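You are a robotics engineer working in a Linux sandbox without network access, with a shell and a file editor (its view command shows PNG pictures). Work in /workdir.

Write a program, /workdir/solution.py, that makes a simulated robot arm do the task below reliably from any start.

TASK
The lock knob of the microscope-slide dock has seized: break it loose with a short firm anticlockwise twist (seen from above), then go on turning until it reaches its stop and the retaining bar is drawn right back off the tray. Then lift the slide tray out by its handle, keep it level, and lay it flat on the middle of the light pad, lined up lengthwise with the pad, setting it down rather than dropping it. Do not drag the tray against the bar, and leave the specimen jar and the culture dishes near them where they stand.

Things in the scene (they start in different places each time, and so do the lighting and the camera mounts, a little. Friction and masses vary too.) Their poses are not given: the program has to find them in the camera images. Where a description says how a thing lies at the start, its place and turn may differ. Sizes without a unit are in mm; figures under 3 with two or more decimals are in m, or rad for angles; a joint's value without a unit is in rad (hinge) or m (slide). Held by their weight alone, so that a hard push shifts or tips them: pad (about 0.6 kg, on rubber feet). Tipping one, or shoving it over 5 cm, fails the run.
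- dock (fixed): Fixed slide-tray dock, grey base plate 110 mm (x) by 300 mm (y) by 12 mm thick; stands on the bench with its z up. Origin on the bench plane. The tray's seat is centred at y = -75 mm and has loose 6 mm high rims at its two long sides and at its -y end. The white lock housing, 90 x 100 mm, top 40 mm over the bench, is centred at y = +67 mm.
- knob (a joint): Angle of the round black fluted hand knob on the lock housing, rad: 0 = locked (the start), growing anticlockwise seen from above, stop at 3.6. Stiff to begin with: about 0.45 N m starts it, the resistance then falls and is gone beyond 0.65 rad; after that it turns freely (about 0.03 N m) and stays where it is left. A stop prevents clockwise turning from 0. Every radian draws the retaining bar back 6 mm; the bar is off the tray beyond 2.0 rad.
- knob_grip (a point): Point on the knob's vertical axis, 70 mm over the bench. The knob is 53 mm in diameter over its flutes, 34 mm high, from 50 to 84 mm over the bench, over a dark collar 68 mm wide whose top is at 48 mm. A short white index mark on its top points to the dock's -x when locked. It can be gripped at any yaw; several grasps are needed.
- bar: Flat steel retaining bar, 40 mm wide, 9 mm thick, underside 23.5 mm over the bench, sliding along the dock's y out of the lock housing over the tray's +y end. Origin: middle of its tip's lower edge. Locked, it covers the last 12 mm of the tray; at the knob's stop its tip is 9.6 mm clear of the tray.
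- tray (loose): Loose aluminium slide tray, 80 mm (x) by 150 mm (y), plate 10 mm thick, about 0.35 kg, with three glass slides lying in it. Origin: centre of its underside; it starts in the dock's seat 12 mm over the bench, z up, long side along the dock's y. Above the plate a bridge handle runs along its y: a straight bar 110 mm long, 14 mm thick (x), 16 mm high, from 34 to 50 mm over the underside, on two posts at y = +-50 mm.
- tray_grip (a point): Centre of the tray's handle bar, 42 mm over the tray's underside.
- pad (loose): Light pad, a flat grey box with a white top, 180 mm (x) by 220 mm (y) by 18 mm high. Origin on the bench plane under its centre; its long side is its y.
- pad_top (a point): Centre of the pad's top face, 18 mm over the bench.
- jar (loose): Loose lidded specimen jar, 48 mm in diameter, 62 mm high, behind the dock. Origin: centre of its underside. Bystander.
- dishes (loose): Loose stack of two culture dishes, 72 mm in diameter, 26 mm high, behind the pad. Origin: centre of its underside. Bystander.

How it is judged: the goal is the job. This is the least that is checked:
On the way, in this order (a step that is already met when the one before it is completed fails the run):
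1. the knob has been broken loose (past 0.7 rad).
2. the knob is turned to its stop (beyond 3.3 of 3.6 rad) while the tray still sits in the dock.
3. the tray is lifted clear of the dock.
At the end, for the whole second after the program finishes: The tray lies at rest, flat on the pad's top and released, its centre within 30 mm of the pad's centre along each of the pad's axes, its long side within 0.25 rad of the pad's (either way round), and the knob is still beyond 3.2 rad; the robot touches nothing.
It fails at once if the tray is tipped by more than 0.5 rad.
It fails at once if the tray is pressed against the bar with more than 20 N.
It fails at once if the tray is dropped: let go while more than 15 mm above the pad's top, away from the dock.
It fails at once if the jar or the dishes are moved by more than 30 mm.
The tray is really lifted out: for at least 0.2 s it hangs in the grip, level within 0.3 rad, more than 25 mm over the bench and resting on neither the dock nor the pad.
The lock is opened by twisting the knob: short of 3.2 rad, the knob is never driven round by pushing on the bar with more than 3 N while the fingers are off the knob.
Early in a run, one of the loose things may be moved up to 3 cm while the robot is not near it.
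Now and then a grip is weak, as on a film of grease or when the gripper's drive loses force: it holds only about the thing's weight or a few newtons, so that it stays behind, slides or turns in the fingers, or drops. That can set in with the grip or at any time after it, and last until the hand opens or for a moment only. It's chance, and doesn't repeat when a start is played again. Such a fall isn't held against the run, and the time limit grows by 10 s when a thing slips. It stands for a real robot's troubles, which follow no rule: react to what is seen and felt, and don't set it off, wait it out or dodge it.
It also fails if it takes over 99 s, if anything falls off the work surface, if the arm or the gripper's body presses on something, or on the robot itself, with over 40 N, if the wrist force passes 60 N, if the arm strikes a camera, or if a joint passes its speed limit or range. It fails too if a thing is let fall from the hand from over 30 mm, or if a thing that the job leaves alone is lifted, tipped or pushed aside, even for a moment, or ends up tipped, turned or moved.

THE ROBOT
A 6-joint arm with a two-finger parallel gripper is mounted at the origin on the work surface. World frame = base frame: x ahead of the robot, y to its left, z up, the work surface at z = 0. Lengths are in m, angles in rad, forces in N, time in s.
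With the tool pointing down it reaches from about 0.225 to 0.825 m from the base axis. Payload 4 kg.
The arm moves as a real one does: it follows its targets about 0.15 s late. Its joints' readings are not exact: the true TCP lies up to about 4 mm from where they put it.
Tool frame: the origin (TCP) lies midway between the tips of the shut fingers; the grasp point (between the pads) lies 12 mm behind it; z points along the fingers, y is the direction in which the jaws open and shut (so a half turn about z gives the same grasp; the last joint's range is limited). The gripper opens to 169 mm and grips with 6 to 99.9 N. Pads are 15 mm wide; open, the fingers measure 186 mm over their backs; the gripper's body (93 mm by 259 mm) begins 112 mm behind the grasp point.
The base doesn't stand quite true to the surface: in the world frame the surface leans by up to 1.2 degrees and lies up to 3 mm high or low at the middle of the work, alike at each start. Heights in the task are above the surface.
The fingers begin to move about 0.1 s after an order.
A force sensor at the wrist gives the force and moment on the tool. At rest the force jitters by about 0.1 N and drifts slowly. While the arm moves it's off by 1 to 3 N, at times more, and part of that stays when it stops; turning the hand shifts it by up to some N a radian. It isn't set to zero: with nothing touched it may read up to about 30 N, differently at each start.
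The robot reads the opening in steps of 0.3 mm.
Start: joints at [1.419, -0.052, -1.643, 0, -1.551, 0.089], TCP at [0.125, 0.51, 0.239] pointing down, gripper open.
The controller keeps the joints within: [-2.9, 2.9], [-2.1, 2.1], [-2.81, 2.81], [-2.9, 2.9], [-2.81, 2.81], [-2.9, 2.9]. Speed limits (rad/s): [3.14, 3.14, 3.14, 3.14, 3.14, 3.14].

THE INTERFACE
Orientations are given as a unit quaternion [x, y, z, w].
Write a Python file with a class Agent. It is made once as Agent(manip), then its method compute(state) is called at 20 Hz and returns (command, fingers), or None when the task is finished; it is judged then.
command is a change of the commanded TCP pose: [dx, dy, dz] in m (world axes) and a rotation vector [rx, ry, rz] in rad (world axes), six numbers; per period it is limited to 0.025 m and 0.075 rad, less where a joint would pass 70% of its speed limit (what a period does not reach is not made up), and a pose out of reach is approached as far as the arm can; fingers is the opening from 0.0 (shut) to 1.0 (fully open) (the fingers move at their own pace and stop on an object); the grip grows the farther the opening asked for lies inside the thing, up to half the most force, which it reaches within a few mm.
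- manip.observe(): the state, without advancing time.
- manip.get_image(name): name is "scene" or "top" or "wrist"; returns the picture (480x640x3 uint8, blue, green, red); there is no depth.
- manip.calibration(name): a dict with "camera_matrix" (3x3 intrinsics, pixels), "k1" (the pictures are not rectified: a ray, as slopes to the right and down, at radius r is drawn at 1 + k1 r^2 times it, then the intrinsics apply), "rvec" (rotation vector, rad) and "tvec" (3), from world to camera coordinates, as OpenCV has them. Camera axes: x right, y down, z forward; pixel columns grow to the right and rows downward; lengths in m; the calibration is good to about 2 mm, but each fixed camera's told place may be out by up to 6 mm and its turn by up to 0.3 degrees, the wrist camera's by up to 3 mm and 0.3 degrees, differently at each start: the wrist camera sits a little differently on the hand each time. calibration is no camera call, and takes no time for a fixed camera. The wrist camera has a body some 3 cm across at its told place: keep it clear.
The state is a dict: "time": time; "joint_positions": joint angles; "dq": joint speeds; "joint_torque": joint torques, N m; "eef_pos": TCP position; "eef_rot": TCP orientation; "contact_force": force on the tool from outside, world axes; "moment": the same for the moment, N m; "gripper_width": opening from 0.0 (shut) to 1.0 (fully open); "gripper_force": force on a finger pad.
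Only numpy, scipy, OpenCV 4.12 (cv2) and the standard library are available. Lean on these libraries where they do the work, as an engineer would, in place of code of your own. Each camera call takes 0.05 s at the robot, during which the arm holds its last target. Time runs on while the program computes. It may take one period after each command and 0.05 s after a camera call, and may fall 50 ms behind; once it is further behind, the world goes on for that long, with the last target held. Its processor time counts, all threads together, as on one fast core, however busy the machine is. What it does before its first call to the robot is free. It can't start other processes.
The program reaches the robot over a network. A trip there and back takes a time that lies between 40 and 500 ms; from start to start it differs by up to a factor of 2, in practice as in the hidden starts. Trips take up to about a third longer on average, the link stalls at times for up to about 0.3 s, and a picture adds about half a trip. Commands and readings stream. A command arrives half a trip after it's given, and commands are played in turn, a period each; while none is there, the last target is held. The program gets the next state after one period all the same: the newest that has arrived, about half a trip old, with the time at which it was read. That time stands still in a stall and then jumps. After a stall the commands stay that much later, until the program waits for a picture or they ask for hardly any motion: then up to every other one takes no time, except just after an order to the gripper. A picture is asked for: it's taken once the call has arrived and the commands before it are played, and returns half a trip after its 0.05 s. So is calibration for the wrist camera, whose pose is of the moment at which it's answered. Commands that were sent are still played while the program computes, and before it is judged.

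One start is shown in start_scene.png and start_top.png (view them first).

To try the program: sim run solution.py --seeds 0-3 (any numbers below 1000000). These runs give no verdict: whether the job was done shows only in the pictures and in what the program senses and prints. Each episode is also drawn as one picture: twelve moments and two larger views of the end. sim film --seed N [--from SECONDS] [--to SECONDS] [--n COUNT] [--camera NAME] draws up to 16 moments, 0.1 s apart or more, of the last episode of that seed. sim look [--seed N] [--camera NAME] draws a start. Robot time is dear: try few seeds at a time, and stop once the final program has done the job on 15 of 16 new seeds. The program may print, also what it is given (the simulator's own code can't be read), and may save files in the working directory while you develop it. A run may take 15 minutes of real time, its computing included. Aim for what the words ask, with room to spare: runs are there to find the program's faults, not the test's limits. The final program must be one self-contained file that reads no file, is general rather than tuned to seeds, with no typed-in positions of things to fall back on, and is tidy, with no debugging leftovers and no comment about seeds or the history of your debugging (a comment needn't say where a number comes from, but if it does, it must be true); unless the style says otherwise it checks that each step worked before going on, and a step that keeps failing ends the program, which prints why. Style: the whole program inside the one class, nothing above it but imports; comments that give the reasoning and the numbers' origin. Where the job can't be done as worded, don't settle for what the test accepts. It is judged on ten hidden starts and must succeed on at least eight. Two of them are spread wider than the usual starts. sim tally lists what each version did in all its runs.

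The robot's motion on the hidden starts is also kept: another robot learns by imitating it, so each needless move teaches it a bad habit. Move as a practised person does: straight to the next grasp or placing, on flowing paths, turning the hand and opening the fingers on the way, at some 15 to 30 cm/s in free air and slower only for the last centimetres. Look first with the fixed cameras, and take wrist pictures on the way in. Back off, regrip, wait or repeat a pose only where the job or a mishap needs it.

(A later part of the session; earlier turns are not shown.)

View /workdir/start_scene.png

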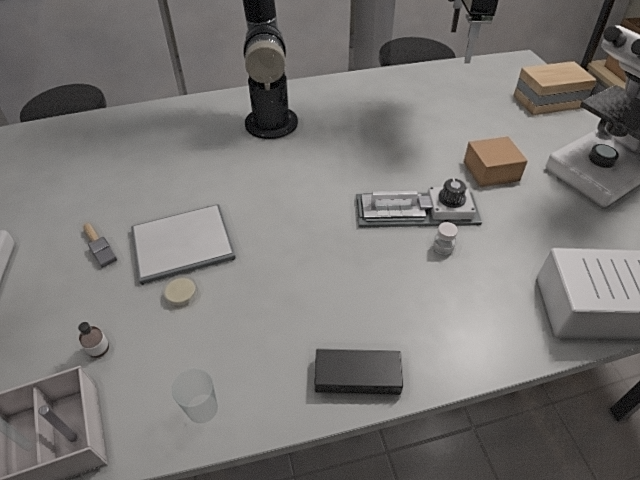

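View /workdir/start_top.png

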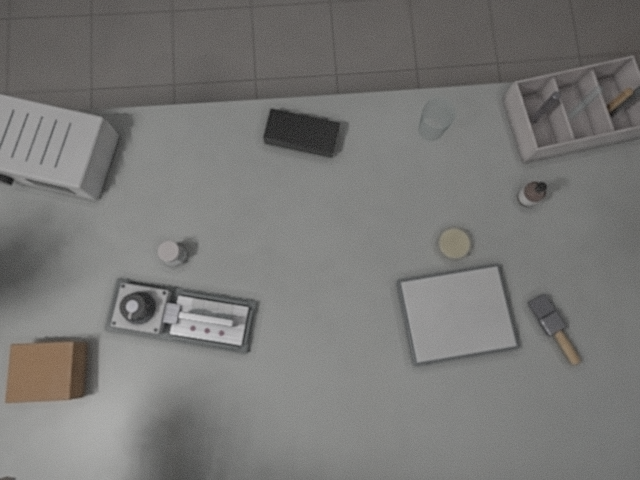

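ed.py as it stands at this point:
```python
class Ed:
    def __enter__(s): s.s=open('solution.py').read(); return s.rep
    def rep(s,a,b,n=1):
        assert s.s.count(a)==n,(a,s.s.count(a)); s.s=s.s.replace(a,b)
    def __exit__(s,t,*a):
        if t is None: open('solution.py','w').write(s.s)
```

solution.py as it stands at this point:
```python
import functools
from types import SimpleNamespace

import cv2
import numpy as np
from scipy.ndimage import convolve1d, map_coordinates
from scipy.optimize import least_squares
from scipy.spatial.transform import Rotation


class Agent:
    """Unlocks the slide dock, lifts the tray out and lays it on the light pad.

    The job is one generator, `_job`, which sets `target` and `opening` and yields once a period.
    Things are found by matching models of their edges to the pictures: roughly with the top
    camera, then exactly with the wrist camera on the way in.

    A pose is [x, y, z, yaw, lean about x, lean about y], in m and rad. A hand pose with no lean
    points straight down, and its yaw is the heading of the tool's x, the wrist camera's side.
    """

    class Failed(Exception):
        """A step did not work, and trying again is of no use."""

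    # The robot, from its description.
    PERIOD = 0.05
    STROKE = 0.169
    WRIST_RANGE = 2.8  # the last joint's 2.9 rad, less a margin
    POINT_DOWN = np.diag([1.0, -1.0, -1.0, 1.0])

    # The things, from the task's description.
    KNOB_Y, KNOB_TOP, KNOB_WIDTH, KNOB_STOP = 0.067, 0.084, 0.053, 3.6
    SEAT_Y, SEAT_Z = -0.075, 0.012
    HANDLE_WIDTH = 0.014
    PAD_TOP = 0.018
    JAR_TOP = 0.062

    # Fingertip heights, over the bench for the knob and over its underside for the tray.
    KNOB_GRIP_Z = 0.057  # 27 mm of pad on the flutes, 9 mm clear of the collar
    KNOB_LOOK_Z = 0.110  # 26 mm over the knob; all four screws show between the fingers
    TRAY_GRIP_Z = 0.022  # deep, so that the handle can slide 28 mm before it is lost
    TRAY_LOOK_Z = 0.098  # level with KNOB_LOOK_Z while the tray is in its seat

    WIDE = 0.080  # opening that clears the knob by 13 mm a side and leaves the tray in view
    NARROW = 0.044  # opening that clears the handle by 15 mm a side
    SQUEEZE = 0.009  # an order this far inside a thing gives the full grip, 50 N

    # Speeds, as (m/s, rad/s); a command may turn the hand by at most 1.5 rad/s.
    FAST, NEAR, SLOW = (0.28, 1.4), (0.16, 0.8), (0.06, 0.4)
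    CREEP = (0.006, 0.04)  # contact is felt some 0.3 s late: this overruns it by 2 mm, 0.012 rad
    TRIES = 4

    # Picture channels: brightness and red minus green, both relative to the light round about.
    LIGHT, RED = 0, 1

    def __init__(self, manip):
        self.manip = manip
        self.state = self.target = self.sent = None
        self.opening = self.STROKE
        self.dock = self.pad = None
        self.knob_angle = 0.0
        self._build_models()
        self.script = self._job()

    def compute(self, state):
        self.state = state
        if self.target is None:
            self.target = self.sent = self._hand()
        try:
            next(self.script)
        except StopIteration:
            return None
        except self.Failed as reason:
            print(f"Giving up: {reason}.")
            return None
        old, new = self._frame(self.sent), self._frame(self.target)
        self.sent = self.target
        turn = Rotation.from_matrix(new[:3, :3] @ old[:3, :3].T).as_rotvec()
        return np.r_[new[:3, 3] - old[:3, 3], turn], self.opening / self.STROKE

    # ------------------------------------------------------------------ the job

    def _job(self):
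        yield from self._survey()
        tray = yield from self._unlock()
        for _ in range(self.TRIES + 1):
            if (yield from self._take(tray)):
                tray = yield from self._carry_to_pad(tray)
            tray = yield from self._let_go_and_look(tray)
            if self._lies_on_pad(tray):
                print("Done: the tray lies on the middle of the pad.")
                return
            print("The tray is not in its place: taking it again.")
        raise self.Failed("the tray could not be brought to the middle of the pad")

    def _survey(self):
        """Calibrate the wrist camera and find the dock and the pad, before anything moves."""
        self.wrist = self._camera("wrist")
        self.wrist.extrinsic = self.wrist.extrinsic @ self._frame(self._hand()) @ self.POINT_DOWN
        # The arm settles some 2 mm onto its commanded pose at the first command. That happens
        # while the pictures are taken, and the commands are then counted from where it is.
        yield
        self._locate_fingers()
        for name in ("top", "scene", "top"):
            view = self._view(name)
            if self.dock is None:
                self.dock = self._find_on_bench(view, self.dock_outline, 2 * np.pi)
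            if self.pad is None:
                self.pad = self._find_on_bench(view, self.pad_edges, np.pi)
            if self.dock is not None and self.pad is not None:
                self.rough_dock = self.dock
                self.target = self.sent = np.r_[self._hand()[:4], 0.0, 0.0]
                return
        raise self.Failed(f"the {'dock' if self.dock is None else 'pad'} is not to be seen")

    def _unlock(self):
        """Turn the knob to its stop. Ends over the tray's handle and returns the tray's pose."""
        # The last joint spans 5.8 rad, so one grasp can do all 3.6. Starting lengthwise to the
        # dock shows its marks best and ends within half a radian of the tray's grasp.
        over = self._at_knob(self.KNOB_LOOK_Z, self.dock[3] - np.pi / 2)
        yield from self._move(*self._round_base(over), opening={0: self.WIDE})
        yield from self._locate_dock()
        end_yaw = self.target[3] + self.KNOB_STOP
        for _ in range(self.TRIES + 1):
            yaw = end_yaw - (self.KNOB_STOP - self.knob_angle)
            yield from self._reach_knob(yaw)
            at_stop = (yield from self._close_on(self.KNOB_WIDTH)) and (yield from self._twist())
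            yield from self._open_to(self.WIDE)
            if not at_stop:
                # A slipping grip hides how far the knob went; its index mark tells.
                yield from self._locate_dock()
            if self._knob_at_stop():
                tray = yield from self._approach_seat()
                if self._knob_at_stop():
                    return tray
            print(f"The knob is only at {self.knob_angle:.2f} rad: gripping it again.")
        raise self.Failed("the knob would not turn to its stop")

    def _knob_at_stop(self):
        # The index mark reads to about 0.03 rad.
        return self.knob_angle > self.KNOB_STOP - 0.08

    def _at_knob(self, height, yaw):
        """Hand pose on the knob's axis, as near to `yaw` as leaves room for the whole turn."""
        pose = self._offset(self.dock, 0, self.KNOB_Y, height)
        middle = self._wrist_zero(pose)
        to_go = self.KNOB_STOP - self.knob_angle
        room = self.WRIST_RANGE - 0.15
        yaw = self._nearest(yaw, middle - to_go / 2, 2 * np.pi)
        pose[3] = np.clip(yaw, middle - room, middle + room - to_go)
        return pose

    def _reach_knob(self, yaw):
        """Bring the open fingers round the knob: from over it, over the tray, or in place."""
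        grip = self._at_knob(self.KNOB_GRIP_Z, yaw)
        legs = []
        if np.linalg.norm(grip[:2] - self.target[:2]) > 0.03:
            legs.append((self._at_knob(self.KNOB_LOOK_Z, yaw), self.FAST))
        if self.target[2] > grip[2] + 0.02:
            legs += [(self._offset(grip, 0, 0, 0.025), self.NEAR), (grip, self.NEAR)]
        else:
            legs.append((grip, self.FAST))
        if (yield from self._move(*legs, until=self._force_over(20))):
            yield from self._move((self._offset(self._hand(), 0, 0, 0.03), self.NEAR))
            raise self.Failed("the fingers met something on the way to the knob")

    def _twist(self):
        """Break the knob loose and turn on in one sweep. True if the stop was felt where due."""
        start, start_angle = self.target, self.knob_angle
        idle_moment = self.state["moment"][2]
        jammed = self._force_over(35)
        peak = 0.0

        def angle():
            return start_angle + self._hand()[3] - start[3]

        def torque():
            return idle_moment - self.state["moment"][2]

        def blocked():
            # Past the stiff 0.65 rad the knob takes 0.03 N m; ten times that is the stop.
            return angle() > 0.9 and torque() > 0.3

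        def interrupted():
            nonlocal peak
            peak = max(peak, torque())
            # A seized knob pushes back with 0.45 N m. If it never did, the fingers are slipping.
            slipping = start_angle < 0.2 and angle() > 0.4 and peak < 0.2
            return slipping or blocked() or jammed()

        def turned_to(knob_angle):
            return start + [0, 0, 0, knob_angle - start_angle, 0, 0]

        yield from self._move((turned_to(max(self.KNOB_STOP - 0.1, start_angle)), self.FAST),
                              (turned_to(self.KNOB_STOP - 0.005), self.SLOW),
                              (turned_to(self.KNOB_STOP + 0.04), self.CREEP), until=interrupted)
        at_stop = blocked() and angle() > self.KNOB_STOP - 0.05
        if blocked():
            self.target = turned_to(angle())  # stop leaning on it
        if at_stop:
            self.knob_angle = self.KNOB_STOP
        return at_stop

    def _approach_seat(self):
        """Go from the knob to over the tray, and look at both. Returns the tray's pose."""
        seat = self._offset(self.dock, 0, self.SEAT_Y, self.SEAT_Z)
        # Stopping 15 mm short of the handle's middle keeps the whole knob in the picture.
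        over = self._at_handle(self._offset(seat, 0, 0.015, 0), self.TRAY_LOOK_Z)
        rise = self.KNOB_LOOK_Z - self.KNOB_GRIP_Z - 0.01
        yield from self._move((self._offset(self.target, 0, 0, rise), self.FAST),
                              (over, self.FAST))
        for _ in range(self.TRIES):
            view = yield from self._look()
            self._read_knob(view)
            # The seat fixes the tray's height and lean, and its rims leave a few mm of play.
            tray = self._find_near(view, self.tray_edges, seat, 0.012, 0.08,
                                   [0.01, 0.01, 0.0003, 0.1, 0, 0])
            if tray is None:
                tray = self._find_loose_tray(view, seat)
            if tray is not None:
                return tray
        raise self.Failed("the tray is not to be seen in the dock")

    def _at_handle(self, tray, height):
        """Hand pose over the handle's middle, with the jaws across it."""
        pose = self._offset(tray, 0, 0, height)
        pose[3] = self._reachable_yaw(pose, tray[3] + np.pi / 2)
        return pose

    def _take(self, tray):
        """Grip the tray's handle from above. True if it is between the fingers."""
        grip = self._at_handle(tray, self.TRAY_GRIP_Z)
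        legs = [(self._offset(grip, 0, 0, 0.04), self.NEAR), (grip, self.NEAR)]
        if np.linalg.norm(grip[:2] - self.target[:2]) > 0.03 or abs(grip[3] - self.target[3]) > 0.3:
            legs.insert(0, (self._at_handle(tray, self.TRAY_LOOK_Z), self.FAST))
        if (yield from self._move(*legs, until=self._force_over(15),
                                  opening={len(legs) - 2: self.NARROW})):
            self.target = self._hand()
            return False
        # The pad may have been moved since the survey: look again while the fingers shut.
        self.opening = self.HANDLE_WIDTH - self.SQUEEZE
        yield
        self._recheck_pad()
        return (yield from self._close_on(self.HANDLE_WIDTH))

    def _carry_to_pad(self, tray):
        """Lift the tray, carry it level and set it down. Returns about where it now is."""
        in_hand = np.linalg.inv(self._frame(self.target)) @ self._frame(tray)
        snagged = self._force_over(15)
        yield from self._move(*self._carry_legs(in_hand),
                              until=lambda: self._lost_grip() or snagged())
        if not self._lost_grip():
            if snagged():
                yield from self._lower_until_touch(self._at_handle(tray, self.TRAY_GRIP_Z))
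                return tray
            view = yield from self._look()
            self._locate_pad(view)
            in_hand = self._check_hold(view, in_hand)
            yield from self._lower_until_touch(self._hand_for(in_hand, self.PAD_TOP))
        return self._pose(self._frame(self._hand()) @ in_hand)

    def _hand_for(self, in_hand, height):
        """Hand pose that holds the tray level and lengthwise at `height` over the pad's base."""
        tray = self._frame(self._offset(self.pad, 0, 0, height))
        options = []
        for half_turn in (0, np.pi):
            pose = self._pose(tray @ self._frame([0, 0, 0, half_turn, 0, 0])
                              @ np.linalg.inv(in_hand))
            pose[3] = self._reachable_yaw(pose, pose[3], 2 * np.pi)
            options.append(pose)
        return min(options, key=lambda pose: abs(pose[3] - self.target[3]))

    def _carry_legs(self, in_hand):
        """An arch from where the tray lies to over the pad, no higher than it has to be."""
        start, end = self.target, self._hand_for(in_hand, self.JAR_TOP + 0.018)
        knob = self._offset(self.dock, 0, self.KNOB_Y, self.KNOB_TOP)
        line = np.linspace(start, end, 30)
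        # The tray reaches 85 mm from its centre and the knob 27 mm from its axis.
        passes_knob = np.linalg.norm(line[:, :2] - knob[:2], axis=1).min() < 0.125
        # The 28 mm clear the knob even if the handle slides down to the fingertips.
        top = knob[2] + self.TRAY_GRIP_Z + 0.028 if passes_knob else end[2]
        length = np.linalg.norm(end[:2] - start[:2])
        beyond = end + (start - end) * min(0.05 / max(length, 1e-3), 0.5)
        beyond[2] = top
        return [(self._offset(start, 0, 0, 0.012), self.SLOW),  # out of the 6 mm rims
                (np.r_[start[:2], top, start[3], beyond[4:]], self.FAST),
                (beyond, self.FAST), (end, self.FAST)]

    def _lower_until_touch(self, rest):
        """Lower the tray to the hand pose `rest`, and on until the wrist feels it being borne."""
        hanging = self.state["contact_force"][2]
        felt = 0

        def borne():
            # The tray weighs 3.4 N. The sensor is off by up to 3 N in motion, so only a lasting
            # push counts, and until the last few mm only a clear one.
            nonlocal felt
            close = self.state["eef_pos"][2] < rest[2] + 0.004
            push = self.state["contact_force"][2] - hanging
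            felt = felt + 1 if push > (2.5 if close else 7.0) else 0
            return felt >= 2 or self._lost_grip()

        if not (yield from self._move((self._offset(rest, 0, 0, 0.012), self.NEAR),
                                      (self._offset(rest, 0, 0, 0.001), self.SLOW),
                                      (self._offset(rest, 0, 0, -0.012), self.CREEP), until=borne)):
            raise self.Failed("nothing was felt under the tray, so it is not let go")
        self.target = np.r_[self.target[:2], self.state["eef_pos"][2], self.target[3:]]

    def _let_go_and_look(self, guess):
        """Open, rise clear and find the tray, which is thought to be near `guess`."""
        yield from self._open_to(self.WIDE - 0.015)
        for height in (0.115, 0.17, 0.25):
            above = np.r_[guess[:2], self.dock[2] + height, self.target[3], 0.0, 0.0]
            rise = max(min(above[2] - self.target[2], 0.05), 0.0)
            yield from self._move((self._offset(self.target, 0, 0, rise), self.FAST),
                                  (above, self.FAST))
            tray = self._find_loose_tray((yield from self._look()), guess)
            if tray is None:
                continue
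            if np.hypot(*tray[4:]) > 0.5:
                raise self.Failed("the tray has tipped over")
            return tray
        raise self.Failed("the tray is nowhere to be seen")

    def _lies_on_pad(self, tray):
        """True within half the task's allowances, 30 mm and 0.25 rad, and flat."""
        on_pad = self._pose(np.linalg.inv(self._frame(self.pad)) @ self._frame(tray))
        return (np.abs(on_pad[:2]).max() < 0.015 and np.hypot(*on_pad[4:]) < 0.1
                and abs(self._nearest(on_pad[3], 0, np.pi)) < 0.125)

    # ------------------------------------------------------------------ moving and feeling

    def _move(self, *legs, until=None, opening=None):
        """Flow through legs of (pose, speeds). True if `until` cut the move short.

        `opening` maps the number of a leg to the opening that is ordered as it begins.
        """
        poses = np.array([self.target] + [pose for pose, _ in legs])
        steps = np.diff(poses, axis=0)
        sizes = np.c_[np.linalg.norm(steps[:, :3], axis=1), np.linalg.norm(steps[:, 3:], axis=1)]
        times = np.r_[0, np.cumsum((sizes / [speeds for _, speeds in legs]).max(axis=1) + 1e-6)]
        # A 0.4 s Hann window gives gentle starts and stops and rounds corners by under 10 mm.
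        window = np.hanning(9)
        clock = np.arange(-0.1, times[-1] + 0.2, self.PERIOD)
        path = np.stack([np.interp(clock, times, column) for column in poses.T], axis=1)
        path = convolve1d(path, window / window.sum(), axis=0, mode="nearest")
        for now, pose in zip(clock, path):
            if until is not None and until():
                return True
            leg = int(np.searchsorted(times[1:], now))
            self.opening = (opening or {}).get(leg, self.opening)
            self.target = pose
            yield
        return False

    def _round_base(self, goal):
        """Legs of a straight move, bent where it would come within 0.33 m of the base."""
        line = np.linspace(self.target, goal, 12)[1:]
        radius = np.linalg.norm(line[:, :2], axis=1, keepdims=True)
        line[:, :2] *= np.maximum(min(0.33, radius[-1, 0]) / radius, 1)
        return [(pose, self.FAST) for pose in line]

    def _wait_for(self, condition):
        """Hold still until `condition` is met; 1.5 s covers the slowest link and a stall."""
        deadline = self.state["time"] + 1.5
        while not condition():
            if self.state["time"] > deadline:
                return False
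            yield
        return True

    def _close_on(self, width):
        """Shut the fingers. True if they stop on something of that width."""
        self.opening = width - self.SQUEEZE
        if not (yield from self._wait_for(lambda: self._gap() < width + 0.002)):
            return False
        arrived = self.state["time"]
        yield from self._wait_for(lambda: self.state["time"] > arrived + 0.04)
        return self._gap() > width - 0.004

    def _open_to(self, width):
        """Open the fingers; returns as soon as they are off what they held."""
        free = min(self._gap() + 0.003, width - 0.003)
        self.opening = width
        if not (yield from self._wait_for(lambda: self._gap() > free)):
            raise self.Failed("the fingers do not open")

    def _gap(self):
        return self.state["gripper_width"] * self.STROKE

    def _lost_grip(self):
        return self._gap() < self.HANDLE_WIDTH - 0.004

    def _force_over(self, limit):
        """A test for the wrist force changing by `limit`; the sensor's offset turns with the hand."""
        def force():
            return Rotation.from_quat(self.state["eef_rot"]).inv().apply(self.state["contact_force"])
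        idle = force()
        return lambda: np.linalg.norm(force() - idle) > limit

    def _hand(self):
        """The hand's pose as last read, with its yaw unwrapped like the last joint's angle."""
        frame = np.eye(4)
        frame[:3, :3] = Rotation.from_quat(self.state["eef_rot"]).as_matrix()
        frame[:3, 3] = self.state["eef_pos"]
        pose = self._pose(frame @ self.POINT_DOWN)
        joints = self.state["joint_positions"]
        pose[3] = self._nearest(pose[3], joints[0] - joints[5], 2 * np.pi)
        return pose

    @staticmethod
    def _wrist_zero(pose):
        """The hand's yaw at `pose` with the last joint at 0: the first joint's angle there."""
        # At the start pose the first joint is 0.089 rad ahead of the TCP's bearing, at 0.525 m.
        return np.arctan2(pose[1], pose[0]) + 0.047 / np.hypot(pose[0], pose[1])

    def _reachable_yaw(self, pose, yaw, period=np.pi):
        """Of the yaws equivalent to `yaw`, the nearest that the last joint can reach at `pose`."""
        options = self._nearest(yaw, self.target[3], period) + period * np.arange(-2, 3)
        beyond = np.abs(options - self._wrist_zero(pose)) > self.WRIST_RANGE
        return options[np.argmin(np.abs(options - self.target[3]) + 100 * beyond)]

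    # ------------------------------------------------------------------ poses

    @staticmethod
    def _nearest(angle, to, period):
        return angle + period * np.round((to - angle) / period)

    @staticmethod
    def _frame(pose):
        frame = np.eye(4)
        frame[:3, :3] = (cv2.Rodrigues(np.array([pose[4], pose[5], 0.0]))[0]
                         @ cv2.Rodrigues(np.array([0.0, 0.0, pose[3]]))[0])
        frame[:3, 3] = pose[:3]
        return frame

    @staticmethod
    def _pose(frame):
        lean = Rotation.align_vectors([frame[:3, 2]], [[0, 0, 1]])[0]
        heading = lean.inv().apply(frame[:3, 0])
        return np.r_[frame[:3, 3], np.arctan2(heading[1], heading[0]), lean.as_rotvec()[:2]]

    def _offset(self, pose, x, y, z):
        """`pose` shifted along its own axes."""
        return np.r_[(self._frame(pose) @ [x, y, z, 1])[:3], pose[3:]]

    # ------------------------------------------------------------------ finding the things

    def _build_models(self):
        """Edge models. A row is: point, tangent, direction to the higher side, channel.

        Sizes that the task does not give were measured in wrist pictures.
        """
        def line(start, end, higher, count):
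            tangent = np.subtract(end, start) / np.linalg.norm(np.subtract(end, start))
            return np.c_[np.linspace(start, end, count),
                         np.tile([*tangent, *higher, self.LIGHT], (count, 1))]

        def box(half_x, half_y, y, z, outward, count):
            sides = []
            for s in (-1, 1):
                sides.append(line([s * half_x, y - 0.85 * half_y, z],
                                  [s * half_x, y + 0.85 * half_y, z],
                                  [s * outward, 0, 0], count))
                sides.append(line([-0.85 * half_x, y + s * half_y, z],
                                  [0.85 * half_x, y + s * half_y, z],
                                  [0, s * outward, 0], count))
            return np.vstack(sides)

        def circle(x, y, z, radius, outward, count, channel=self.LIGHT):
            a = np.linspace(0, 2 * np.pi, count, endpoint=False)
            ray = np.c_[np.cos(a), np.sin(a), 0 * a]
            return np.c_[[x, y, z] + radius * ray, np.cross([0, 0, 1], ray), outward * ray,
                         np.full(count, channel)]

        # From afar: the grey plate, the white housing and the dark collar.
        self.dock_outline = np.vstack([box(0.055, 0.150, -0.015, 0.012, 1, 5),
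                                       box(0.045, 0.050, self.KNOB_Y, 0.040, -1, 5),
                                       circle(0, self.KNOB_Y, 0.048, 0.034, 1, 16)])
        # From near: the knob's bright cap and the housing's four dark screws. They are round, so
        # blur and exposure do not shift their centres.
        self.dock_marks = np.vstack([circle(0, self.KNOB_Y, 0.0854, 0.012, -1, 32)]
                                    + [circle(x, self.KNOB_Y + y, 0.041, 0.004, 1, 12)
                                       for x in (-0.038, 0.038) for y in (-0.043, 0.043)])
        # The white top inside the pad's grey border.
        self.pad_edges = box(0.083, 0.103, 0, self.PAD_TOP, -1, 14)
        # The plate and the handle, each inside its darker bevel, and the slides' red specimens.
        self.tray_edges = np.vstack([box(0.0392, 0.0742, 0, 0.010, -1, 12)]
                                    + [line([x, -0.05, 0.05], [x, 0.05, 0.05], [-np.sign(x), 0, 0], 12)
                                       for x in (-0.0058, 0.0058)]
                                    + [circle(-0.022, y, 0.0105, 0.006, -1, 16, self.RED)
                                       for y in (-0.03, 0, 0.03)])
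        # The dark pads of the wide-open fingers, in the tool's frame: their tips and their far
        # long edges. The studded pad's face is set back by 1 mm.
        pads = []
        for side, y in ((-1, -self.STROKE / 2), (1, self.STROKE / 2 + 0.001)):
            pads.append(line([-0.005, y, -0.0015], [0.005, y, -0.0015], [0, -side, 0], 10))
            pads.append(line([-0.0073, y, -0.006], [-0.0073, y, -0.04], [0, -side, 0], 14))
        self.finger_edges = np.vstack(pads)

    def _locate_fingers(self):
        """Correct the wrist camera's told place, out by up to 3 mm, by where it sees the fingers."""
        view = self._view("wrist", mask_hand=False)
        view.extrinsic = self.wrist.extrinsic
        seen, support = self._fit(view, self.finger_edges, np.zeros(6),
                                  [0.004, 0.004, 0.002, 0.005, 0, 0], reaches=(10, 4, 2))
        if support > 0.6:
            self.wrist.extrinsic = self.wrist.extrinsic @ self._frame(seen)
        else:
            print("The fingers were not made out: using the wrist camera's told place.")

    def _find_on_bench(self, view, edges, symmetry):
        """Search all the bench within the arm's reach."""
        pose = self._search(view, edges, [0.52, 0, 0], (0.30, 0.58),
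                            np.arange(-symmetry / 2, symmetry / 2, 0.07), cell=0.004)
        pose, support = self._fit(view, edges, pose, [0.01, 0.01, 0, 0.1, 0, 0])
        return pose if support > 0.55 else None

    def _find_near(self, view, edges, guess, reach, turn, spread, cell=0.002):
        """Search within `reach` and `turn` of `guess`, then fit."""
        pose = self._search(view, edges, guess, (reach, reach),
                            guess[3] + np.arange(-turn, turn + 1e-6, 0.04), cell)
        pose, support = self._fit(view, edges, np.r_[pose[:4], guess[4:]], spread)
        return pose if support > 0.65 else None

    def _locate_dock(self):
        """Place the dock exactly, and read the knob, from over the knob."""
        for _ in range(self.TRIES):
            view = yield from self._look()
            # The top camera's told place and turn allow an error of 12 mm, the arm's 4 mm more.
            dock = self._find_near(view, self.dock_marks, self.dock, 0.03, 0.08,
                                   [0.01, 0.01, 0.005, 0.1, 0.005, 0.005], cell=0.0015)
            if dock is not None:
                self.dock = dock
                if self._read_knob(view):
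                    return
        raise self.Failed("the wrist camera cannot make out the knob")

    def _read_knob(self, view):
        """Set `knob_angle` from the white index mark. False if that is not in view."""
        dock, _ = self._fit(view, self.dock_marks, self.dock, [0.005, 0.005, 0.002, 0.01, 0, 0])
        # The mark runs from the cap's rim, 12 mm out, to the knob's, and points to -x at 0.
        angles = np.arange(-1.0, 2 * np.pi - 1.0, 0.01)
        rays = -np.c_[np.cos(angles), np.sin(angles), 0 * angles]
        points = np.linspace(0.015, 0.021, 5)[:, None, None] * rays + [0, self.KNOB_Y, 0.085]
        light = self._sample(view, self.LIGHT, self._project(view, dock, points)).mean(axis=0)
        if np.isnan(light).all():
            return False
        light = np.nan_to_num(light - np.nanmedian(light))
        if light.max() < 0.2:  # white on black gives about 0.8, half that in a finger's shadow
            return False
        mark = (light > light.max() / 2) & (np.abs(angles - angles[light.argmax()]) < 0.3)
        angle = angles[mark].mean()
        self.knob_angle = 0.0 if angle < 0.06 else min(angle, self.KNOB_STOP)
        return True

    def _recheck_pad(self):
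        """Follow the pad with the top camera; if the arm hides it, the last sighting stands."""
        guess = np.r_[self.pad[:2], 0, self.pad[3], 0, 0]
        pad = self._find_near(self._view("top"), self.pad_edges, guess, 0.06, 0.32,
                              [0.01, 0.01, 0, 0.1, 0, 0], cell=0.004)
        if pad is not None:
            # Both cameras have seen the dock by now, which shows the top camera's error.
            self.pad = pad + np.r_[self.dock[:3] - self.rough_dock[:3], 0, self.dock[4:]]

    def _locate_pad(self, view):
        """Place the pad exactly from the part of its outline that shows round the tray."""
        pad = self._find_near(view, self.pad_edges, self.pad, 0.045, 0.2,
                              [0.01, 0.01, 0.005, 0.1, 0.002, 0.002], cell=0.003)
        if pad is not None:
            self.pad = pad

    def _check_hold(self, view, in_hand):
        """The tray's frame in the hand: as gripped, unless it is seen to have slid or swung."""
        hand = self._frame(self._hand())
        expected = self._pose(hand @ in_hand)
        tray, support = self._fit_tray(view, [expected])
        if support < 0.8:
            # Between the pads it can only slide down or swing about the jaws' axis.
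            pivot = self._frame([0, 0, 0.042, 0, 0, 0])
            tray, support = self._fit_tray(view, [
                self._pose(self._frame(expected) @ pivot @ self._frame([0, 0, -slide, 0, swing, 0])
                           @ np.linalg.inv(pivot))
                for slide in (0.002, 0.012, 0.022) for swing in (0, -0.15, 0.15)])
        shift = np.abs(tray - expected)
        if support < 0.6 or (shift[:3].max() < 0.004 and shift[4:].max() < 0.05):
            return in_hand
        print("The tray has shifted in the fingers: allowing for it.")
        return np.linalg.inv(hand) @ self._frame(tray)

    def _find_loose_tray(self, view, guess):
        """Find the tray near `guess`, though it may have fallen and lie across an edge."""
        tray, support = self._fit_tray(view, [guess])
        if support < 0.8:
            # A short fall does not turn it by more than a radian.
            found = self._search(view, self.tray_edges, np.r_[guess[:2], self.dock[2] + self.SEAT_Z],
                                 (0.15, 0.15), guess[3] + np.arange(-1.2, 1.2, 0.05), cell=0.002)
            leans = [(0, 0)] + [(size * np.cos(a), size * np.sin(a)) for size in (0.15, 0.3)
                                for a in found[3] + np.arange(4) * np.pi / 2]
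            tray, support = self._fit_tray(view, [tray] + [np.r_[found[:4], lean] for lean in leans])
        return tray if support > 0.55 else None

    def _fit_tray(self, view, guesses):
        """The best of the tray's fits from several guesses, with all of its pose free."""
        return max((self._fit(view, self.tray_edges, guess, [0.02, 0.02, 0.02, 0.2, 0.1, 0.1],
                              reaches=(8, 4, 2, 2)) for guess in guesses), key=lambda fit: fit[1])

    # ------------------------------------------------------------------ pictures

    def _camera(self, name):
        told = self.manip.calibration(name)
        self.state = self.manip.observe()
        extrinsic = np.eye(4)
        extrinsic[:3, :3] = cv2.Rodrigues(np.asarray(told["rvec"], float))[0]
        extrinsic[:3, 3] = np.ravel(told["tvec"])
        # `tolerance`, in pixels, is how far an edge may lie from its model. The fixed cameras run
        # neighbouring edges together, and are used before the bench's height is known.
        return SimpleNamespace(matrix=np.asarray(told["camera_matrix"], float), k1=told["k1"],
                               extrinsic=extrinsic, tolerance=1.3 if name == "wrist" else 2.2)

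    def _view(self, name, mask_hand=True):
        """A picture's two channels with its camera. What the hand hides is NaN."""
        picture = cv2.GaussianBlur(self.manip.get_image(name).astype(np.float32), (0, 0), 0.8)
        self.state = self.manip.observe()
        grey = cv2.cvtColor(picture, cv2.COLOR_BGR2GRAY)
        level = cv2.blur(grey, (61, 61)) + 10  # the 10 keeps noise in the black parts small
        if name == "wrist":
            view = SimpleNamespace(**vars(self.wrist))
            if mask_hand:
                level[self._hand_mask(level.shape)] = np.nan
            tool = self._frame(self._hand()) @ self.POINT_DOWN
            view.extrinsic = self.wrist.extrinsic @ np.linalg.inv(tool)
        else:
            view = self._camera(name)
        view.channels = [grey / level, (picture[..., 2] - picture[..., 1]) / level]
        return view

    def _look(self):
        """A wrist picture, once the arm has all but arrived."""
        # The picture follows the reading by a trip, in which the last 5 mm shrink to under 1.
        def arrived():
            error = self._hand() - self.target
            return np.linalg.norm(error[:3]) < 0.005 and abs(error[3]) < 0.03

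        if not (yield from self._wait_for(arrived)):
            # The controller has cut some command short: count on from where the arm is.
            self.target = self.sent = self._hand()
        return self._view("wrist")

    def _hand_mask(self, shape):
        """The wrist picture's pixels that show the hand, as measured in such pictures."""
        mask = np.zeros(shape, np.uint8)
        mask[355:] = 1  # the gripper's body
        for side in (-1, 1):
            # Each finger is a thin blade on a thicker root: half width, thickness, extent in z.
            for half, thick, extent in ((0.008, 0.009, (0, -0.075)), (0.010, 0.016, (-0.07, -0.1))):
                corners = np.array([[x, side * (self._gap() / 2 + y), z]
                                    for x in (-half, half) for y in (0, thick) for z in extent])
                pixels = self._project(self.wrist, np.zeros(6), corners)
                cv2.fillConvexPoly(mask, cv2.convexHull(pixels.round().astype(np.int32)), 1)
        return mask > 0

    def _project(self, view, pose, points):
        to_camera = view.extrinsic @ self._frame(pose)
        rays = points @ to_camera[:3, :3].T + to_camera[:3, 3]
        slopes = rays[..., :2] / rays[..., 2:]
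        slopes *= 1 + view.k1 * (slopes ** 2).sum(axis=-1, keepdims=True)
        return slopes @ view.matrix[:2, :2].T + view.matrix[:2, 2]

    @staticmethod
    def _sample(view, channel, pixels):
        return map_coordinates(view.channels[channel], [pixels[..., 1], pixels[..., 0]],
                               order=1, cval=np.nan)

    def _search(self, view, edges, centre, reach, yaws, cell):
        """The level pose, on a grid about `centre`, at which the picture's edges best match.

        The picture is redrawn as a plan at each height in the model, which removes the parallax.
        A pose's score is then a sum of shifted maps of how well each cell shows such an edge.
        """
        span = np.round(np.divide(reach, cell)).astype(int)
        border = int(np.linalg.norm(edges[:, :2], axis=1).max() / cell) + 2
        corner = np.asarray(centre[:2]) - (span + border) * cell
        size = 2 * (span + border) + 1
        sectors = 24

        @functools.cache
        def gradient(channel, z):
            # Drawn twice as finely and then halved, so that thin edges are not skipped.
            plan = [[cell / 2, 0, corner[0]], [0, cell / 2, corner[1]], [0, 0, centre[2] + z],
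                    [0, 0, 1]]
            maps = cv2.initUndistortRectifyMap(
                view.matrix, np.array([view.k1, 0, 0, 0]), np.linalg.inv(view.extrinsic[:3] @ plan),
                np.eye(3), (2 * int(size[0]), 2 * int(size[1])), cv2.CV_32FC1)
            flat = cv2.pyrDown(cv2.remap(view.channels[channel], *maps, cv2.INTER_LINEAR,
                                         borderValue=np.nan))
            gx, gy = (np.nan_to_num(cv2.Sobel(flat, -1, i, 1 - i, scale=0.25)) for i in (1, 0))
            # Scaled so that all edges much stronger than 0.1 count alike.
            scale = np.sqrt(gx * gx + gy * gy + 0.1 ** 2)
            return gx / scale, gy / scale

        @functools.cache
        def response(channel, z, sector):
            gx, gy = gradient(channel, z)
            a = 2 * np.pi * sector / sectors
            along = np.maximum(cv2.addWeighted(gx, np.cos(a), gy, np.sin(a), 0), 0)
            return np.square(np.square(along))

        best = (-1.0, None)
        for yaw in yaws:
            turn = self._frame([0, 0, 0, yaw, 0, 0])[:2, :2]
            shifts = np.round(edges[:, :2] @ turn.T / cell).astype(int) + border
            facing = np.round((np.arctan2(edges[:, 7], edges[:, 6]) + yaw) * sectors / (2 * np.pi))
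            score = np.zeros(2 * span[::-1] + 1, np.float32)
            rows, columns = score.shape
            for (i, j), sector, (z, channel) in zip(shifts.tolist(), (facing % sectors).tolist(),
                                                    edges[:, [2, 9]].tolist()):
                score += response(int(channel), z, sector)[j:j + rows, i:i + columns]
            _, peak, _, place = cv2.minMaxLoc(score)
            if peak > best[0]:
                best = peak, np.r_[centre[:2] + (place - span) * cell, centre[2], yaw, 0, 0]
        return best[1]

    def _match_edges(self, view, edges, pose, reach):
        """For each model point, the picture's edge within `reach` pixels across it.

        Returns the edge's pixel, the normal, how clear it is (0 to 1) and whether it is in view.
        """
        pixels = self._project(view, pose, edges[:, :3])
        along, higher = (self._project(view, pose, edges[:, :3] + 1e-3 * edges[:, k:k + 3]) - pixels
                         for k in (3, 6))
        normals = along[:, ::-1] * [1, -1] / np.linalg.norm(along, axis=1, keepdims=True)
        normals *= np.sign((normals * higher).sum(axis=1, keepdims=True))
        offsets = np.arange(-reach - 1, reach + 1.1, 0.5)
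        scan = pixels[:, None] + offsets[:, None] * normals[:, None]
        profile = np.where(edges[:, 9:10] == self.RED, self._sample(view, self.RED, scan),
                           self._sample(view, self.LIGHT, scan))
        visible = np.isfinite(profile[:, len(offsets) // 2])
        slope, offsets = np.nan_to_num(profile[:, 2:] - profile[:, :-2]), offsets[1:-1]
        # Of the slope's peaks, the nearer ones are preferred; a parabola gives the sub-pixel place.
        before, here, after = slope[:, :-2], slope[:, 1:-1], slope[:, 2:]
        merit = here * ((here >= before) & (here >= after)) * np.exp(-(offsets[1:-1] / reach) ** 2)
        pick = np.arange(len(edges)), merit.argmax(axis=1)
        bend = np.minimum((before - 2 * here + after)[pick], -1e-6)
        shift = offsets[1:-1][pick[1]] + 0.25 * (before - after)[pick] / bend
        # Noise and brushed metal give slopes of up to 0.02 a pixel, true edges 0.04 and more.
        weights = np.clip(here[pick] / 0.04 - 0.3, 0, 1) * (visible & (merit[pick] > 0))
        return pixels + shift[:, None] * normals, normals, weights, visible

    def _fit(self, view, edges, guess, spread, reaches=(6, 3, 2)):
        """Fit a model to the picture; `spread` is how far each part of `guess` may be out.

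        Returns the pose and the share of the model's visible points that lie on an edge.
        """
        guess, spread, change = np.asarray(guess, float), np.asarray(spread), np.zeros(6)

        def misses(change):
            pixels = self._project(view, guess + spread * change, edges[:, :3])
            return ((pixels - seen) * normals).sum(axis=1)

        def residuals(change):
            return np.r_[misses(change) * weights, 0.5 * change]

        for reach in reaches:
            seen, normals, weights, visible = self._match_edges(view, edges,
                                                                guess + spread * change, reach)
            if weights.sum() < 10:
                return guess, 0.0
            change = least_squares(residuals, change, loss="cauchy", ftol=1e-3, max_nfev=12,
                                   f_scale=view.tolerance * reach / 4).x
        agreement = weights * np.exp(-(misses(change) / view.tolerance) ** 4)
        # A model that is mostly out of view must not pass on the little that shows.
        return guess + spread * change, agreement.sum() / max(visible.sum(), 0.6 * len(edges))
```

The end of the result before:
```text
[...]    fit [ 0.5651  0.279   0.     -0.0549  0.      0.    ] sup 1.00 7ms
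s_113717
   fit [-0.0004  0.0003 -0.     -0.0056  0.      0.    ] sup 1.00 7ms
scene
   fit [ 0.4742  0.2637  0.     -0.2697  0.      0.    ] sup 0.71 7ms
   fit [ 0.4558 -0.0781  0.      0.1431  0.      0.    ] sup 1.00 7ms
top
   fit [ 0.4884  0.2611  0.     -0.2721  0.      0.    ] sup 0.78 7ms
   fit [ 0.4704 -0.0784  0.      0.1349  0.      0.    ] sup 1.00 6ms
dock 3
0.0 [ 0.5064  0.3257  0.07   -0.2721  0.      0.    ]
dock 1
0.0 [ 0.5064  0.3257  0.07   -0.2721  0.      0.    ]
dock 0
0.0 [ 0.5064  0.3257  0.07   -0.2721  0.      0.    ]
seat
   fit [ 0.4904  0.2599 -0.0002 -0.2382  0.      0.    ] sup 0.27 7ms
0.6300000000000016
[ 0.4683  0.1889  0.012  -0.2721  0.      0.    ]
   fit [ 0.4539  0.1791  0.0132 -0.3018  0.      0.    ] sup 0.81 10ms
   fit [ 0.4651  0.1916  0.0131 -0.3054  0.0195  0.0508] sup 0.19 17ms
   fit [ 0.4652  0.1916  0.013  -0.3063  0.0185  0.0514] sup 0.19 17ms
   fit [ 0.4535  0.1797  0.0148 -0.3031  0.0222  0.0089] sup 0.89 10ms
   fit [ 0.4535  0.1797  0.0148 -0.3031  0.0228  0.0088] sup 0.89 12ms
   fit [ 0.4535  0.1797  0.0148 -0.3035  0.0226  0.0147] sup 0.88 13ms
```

```bash
cd /workdir; python3 - <<'E'
from ed import Ed
with Ed() as rep:
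    def between(x,y,new):
        a=rep.__self__.s; i=a.index(x); j=a.index(y,i); rep(a[i:j],new)
    rep('''    POINT_DOWN = np''','''    START = np.array([0.125, 0.510, 0.239])  # the commanded TCP; the reading is 2 mm off it
    POINT_DOWN = np''')
    rep("self.target = self.sent = self._hand()\n        try:","self.target = self.sent = np.r_[self.START, self._hand()[3], 0.0, 0.0]\n        try:")
    rep("        yield from self._survey()","        self._survey()")
    between("        # The arm settles some 2 mm","        self._locate_fingers()","")
    rep("                self.target = self.sent = np.r_[self._hand()[:4], 0.0, 0.0]\n","")
    between("            tray = self._find_near(view, self.tray_edges, seat","            if tray is not None:",
'''            tray = self._find_near(view, self.tray_edges, seat, 0.012, 0.08,
                                   [0.01, 0.01, 0, 0.1, 0, 0], needed=0.5)
''')
    rep("def _find_near(self, view, edges, guess, reach, turn, spread, cell=0.002):","def _find_near(self, view, edges, guess, reach, turn, spread, cell=0.002, needed=0.65):")
    rep("return pose if support > 0.65 else None","return pose if support > needed else None")
    between("        for _ in range(self.TRIES + 1):\n            if (yield from self._take","            tray = yield from self._let_go",
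'''        for _ in range(self.TRIES + 1):
            snagged = self._force_over(25)  # counted from the empty hand
            if (yield from self._take(tray)):
                tray = yield from self._carry_to_pad(tray, snagged)
''')
    between("    def _carry_to_pad","    def _hand_for",'''    def _carry_to_pad(self, tray, snagged):
        """Lift the tray, carry it level and set it down. Returns about where it now is."""
        grip = self.target
        in_hand = np.linalg.inv(self._frame(grip)) @ self._frame(tray)
        if (yield from self._move(*self._carry_legs(in_hand),
                                  until=lambda: self._lost_grip() or snagged())):
            if not self._lost_grip():
                self.target = self._hand()
                yield
                raise self.Failed("the tray is caught on something")
            print("The tray has slipped out of the fingers.")
        else:
            view = yield from self._look()
            if not self._lost_grip():
                self._locate_pad(view)
                in_hand = self._check_hold(view, in_hand)
                yield from self._lower_until_touch(self._hand_for(in_hand, self.PAD_TOP))
        return self._pose(self._frame(self._hand()) @ in_hand)

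''')
    rep('''        grip = self.target
        in_hand = np.linalg.inv(self._frame(grip))''','''        in_hand = np.linalg.inv(self._frame(self.target))''')
    between("    def _lower_until_touch","    def _let_go_and_look",'''    def _lower_until_touch(self, rest):
        """Lower the tray to the hand pose `rest`, and on until the wrist feels it being borne."""
        hanging = self.state["contact_force"][2]
        felt = 0

        def push():
            return self.state["contact_force"][2] - hanging

        def low():
            return self.state["eef_pos"][2] < rest[2] + 0.004

        def borne():
            # The tray weighs 3.4 N. The sensor is off by up to 3 N in motion, so only a lasting
            # push counts, and until the last few mm only a clear one.
            nonlocal felt
            felt = felt + 1 if push() > (2.5 if low() else 7.0) else 0
            return felt >= 2 or self._lost_grip()

        legs = [(self._offset(rest, 0, 0, height), speeds) for height, speeds
                in ((0.014, self.NEAR), (0.001, self.SLOW), (-0.012, self.CREEP))]
        for _ in range(self.TRIES):
            felt = 0
            if not (yield from self._move(*[leg for leg in legs if leg[0][2] < self.target[2]],
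                                          until=borne)):
                break
            # The commands have run ahead of the touch: take back all but 0.5 mm.
            self.target = np.r_[self.target[:2], self.state["eef_pos"][2] - 0.0005, self.target[3:]]
            if low() or self._lost_grip():
                return
            # Letting go higher up than expected is only safe if the push lasts at rest.
            yield from self._hold(0.6)
            if push() > 2.5:
                return
        raise self.Failed("nothing was felt under the tray, so it is not let go")

''')
    between("    def _close_on","    def _open_to",'''    def _hold(self, duration, until=lambda: False):
        end = self.state["time"] + duration
        while self.state["time"] < end and not until():
            yield
        return until()

    def _close_on(self, width):
        """Shut the fingers. True once they press firmly on something of that width."""
        for _ in range(self.TRIES):
            self.opening = width - self.SQUEEZE
            if not (yield from self._wait_for(lambda: self._gap() < width + 0.002)):
                return False
            firm = yield from self._hold(0.25, until=lambda: self.state["gripper_force"] > 25)
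            if self._gap() < width - 0.004:
                return False
            if firm:
                return True
            print("The grip is weak: taking a fresh one.")
            yield from self._open_to(width + 0.016)
            yield from self._wait_for(lambda: self._gap() > width + 0.012)
        return False

''')
    between("    def _wait_for","    def _hold",'''    def _wait_for(self, condition):
        """Hold still until an order shows its effect; 1.5 s covers the slowest link and a stall."""
        return (yield from self._hold(1.5, until=condition))

''')
    between("    def _check_hold","    # ------------------------------------------------------------------ pictures",'''    def _check_hold(self, view, in_hand):
        """The tray's frame in the hand: as gripped, unless it is seen to have slid or swung."""
        # Poses here are relative to the tray as gripped. Between the flat pads it can only slide
        # and swing about its x, which it does about the handle, 42 mm up.
        held = SimpleNamespace(**vars(view))
        held.extrinsic = view.extrinsic @ self._frame(self._hand()) @ in_hand
        spread = [0.003, 0.01, 0.02, 0.02, 0.1, 0]
        shift, support = self._fit(held, self.tray_edges, np.zeros(6), spread)
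        if support < 0.65 or abs(shift[2]) > 0.004 or abs(shift[4]) > 0.05:
            shift, support = max(
                (self._fit(held, self.tray_edges, [0, 0.042 * swing, -slide, 0, swing, 0], spread)
                 for slide in (0.002, 0.012, 0.022) for swing in (0, -0.15, 0.15)),
                key=lambda fit: fit[1])
        # One picture gives the height to some 2 mm and the swing to some 0.03 rad.
        if support < 0.5 or (np.abs(shift[1:3]).max() < 0.004 and abs(shift[4]) < 0.05):
            return in_hand
        print("The tray has shifted in the fingers: allowing for it.")
        return in_hand @ self._frame(shift)

    def _find_loose_tray(self, view, guess):
        """Find the tray near `guess`, though it may have fallen and lie across an edge."""
        def fit(start):
            return self._fit(view, self.tray_edges, start, [0.02, 0.02, 0.02, 0.2, 0.1, 0.1],
                             reaches=(8, 4, 2, 2))

        tray, support = fit(guess)
        if support > 0.65 and (np.abs(tray - guess) < [0.008] * 3 + [0.05] * 3).all():
            return tray
        # A short fall does not turn it by much more than a radian.
        found = self._search(view, self.tray_edges, np.r_[guess[:2], self.dock[2] + self.SEAT_Z],
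                             (0.15, 0.15), guess[3] + np.arange(-1.3, 1.3, 0.05), cell=0.002)
        leans = [(0, 0)] + [(size * np.cos(a), size * np.sin(a)) for size in (0.15, 0.3)
                            for a in found[3] + np.arange(4) * np.pi / 2]
        fits = [(tray, support)] + [fit(np.r_[found[:4], lean]) for lean in leans]
        # Its many parallel edges allow false, slanted matches, so a slant has to earn its place.
        tray, support = max(fits, key=lambda fit: fit[1] - 0.2 * np.hypot(*fit[0][4:]))
        return tray if support > 0.5 else None

''')
E
cat solution.py wrap.txt > dbg.py; sim run dbg.py --seeds 2-6
```

```text
seed 2: ran (17.34 s, 0.17 s of it while the program computed)
  peaks (forces smoothed over 0.04 s; joint_speed as a share of its limit): {'wrist_N': 16.52, 'joint_speed': 0.56}
  printed:
    0.27 wrist finger_edges [-0.0009  0.0005  0.001   0.0022  0.      0.    ] 1.00
    0.47 top dock_outline [ 0.5958  0.2513  0.     -0.2528  0.      0.    ] 0.77
    0.47 top pad_edges [ 0.5477 -0.2377  0.     -0.2699  0.      0.    ] 1.00
    3.61 wrist dock_marks [ 0.587   0.2491  0.0015 -0.2374  0.0019  0.0117] 0.97
    3.61 wrist dock_marks [ 0.587   0.2491  0.0015 -0.2374  0.0019  0.0117] 0.97
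       knob True 0.0
       twist True 3.6
    9.73 wrist dock_marks [ 0.5843  0.2484  0.0004 -0.2366  0.0019  0.0117] 0.99
       knob True 3.6
    9.73 wrist tray_edges [ 0.5674  0.1762  0.0135 -0.234   0.0019  0.0117] 0.93
    10.80 top pad_edges [ 0.5479 -0.2378  0.     -0.2709  0.      0.    ] 1.00
    13.53 wrist pad_edges [ 0.54   -0.2352 -0.0029 -0.2558  0.0154  0.0116] 1.00
    13.53 wrist tray_edges [ 0.0001 -0.0003 -0.0014  0.0085 -0.0197  0.    ] 0.76
       touch dz mm 0.4
    15.99 wrist tray_edges [ 0.5399 -0.236   0.0125 -0.2518  0.0066  0.0153] 0.88
       on pad [-0.0001 -0.0006  0.0154  0.004  -0.0094  0.0014]
    Done: the tray lies on the middle of the pad.
    tag 2824
seed 3: ran (20.64 s, 0.17 s of it while the program computed)
  peaks (forces smoothed over 0.04 s; joint_speed as a share of its limit): {'wrist_N': 12.23, 'joint_speed': 0.56}
  printed:
    0.42 wrist finger_edges [ 0.0014 -0.0003 -0.0006 -0.003   0.      0.    ] 1.00
    0.73 top dock_outline [ 0.4653 -0.2714  0.      0.0071  0.      0.    ] 0.86
    0.73 top pad_edges [ 0.4222  0.2533  0.     -0.2052  0.      0.    ] 1.00
    4.74 wrist dock_marks [ 0.464  -0.2648 -0.0042  0.0593  0.0123  0.0135] 0.97
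    4.74 wrist dock_marks [ 0.464  -0.2648 -0.0042  0.0593  0.0123  0.0135] 0.97
       knob True 0.0
       twist True 3.601
    11.45 wrist dock_marks [ 0.4638 -0.2656 -0.0037  0.0564  0.0123  0.0135] 0.98
       knob True 3.6
    11.45 wrist tray_edges [ 0.4674 -0.3403  0.0069  0.0629  0.0123  0.0135] 0.83
    12.62 top pad_edges [ 0.4221  0.2532  0.     -0.205   0.      0.    ] 0.99
    16.37 wrist pad_edges [ 0.4176  0.254   0.0027 -0.1969  0.0118  0.0136] 1.00
    16.37 wrist tray_edges [ 0.0002 -0.0016 -0.0003  0.0023 -0.0177  0.    ] 0.80
       touch dz mm -0.9
    19.25 wrist tray_edges [ 0.4172  0.2521  0.0189 -0.2011  0.0088  0.0237] 0.78
       on pad [-0.0002 -0.0018  0.0162 -0.0043 -0.0049  0.0094]
    Done: the tray lies on the middle of the pad.
    tag 34365
seed 4: ran (18.64 s, 0.17 s of it while the program computed)
  peaks (forces smoothed over 0.04 s; joint_speed as a share of its limit): {'wrist_N': 13.76, 'joint_speed': 0.55}
  printed:
    0.41 wrist finger_edges [ 0.0019 -0.0002  0.0028 -0.0053  0.      0.    ] 1.00
    0.72 top dock_outline [ 0.6388  0.0718  0.     -0.2229  0.      0.    ] 0.84
    0.72 top pad_edges [ 0.5059 -0.2181  0.     -0.2009  0.      0.    ] 1.00
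    4.27 wrist dock_marks [ 0.6372  0.0715 -0.0016 -0.242   0.0129  0.0046] 0.99
    4.27 wrist dock_marks [ 0.6372  0.0715 -0.0016 -0.242   0.0129  0.0046] 0.99
       knob True 0.0
       twist True 3.6
    10.83 wrist dock_marks [ 0.6352  0.072  -0.0017 -0.2433  0.0129  0.0046] 0.97
       knob True 3.595
    10.83 wrist tray_edges [ 0.617  -0.001   0.0095 -0.2384  0.0129  0.0046] 0.77
    12.01 top pad_edges [ 0.506  -0.2182  0.     -0.201   0.      0.    ] 1.00
    14.28 wrist pad_edges [ 0.5055 -0.2204 -0.0028 -0.1861  0.0129  0.0047] 0.97
    14.28 wrist tray_edges [-0.0003 -0.0015  0.0006 -0.0017 -0.011   0.    ] 0.79
       touch dz mm -1.3
    17.26 wrist tray_edges [ 0.5054 -0.2214  0.0166 -0.1861  0.0436 -0.0025] 0.77
       on pad [-0.0001 -0.0008  0.0194  0.0001  0.0315 -0.0014]
    Done: the tray lies on the middle of the pad.
    tag 85470
seed 5: ran (18.93 s, 0.17 s of it while the program computed)
  peaks (forces smoothed over 0.04 s; joint_speed as a share of its limit): {'wrist_N': 12.47, 'joint_speed': 0.56}
  printed:
    0.24 wrist finger_edges [0.0035 0.0006 0.0018 0.0006 0.     0.    ] 1.00
    0.43 top dock_outline [ 0.5671 -0.2838  0.     -0.1341  0.      0.    ] 0.88
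    0.43 top pad_edges [ 0.5659  0.1311  0.     -0.2807  0.      0.    ] 1.00
    4.48 wrist dock_marks [ 0.5688 -0.2838 -0.0042 -0.1206  0.0086  0.0052] 0.98
    4.48 wrist dock_marks [ 0.5688 -0.2838 -0.0042 -0.1206  0.0086  0.0052] 0.98
       knob True 0.0
       twist True 3.605
    10.78 wrist dock_marks [ 0.5671 -0.2842 -0.0043 -0.1273  0.0086  0.0052] 0.96
       knob True 3.6
    10.78 wrist tray_edges [ 0.5587 -0.358   0.0072 -0.1221  0.0086  0.0052] 0.89
    11.83 top pad_edges [ 0.5659  0.1311  0.     -0.2806  0.      0.    ] 1.00
    14.99 wrist pad_edges [ 0.5617  0.1313  0.0001 -0.2661  0.0089  0.0052] 0.98
    14.99 wrist tray_edges [-0.0002 -0.0013 -0.0025  0.0001 -0.0163  0.    ] 0.77
       touch dz mm 0.8
    17.58 wrist tray_edges [ 0.561   0.13    0.0165 -0.2637  0.0044  0.019 ] 0.90
       on pad [-0.0004 -0.0013  0.0164  0.0024 -0.0079  0.0121]
    Done: the tray lies on the middle of the pad.
    tag 16791
seed 6: ran (20.52 s, 0.15 s of it while the program computed)
  peaks (forces smoothed over 0.04 s; joint_speed as a share of its limit): {'wrist_N': 13.71, 'joint_speed': 0.55}
  printed:
    0.25 wrist finger_edges [ 0.0011  0.0006 -0.0016 -0.0043  0.      0.    ] 1.00
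    0.45 top dock_outline [ 0.4662  0.2379  0.     -0.0717  0.      0.    ] 0.92
    0.45 top pad_edges [ 0.4684 -0.1279  0.     -0.1018  0.      0.    ] 1.00
    3.41 wrist dock_marks [ 0.4652  0.2369  0.0017 -0.0733  0.0105  0.0034] 0.98
    3.41 wrist dock_marks [ 0.4652  0.2369  0.0017 -0.0733  0.0105  0.0034] 0.98
       knob True 0.0
       twist False 1.157
    7.74 wrist dock_marks [ 0.4642  0.2361  0.0012 -0.0687  0.0104  0.0044] 0.95
    7.74 wrist dock_marks [ 0.4642  0.2361  0.0012 -0.0687  0.0104  0.0044] 0.95
       knob True 1.45
    The knob is only at 1.45 rad: gripping it again.
       twist True 2.159
    12.74 wrist dock_marks [ 0.4625  0.2364  0.0006 -0.0718  0.0104  0.0044] 0.96
       knob True 3.6
    12.74 wrist tray_edges [ 0.4562  0.1612  0.0124 -0.0671  0.0104  0.0044] 0.92
    13.80 top pad_edges [ 0.4684 -0.1278  0.     -0.1018  0.      0.    ] 1.00
    16.11 wrist pad_edges [ 0.4659 -0.1266 -0.0012 -0.094   0.0109  0.0044] 1.00
    16.11 wrist tray_edges [-0.0002 -0.0005 -0.001  -0.0009 -0.0266  0.    ] 0.85
       touch dz mm -0.7
    19.17 wrist tray_edges [ 0.4653 -0.1269  0.015  -0.0917  0.0265  0.0095] 0.88
       on pad [-0.0006 -0.0002  0.0161  0.0023  0.015   0.0066]
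    Done: the tray lies on the middle of the pad.
    tag 38168
seed 2 drawn, picture: /workdir/pics/film_12_2.png
seed 3 drawn, picture: /workdir/pics/film_12_3.png
seed 4 drawn, picture: /workdir/pics/film_12_4.png
seed 5 drawn, picture: /workdir/pics/film_12_5.png
seed 6 drawn, picture: /workdir/pics/film_12_6.png
5 run
```

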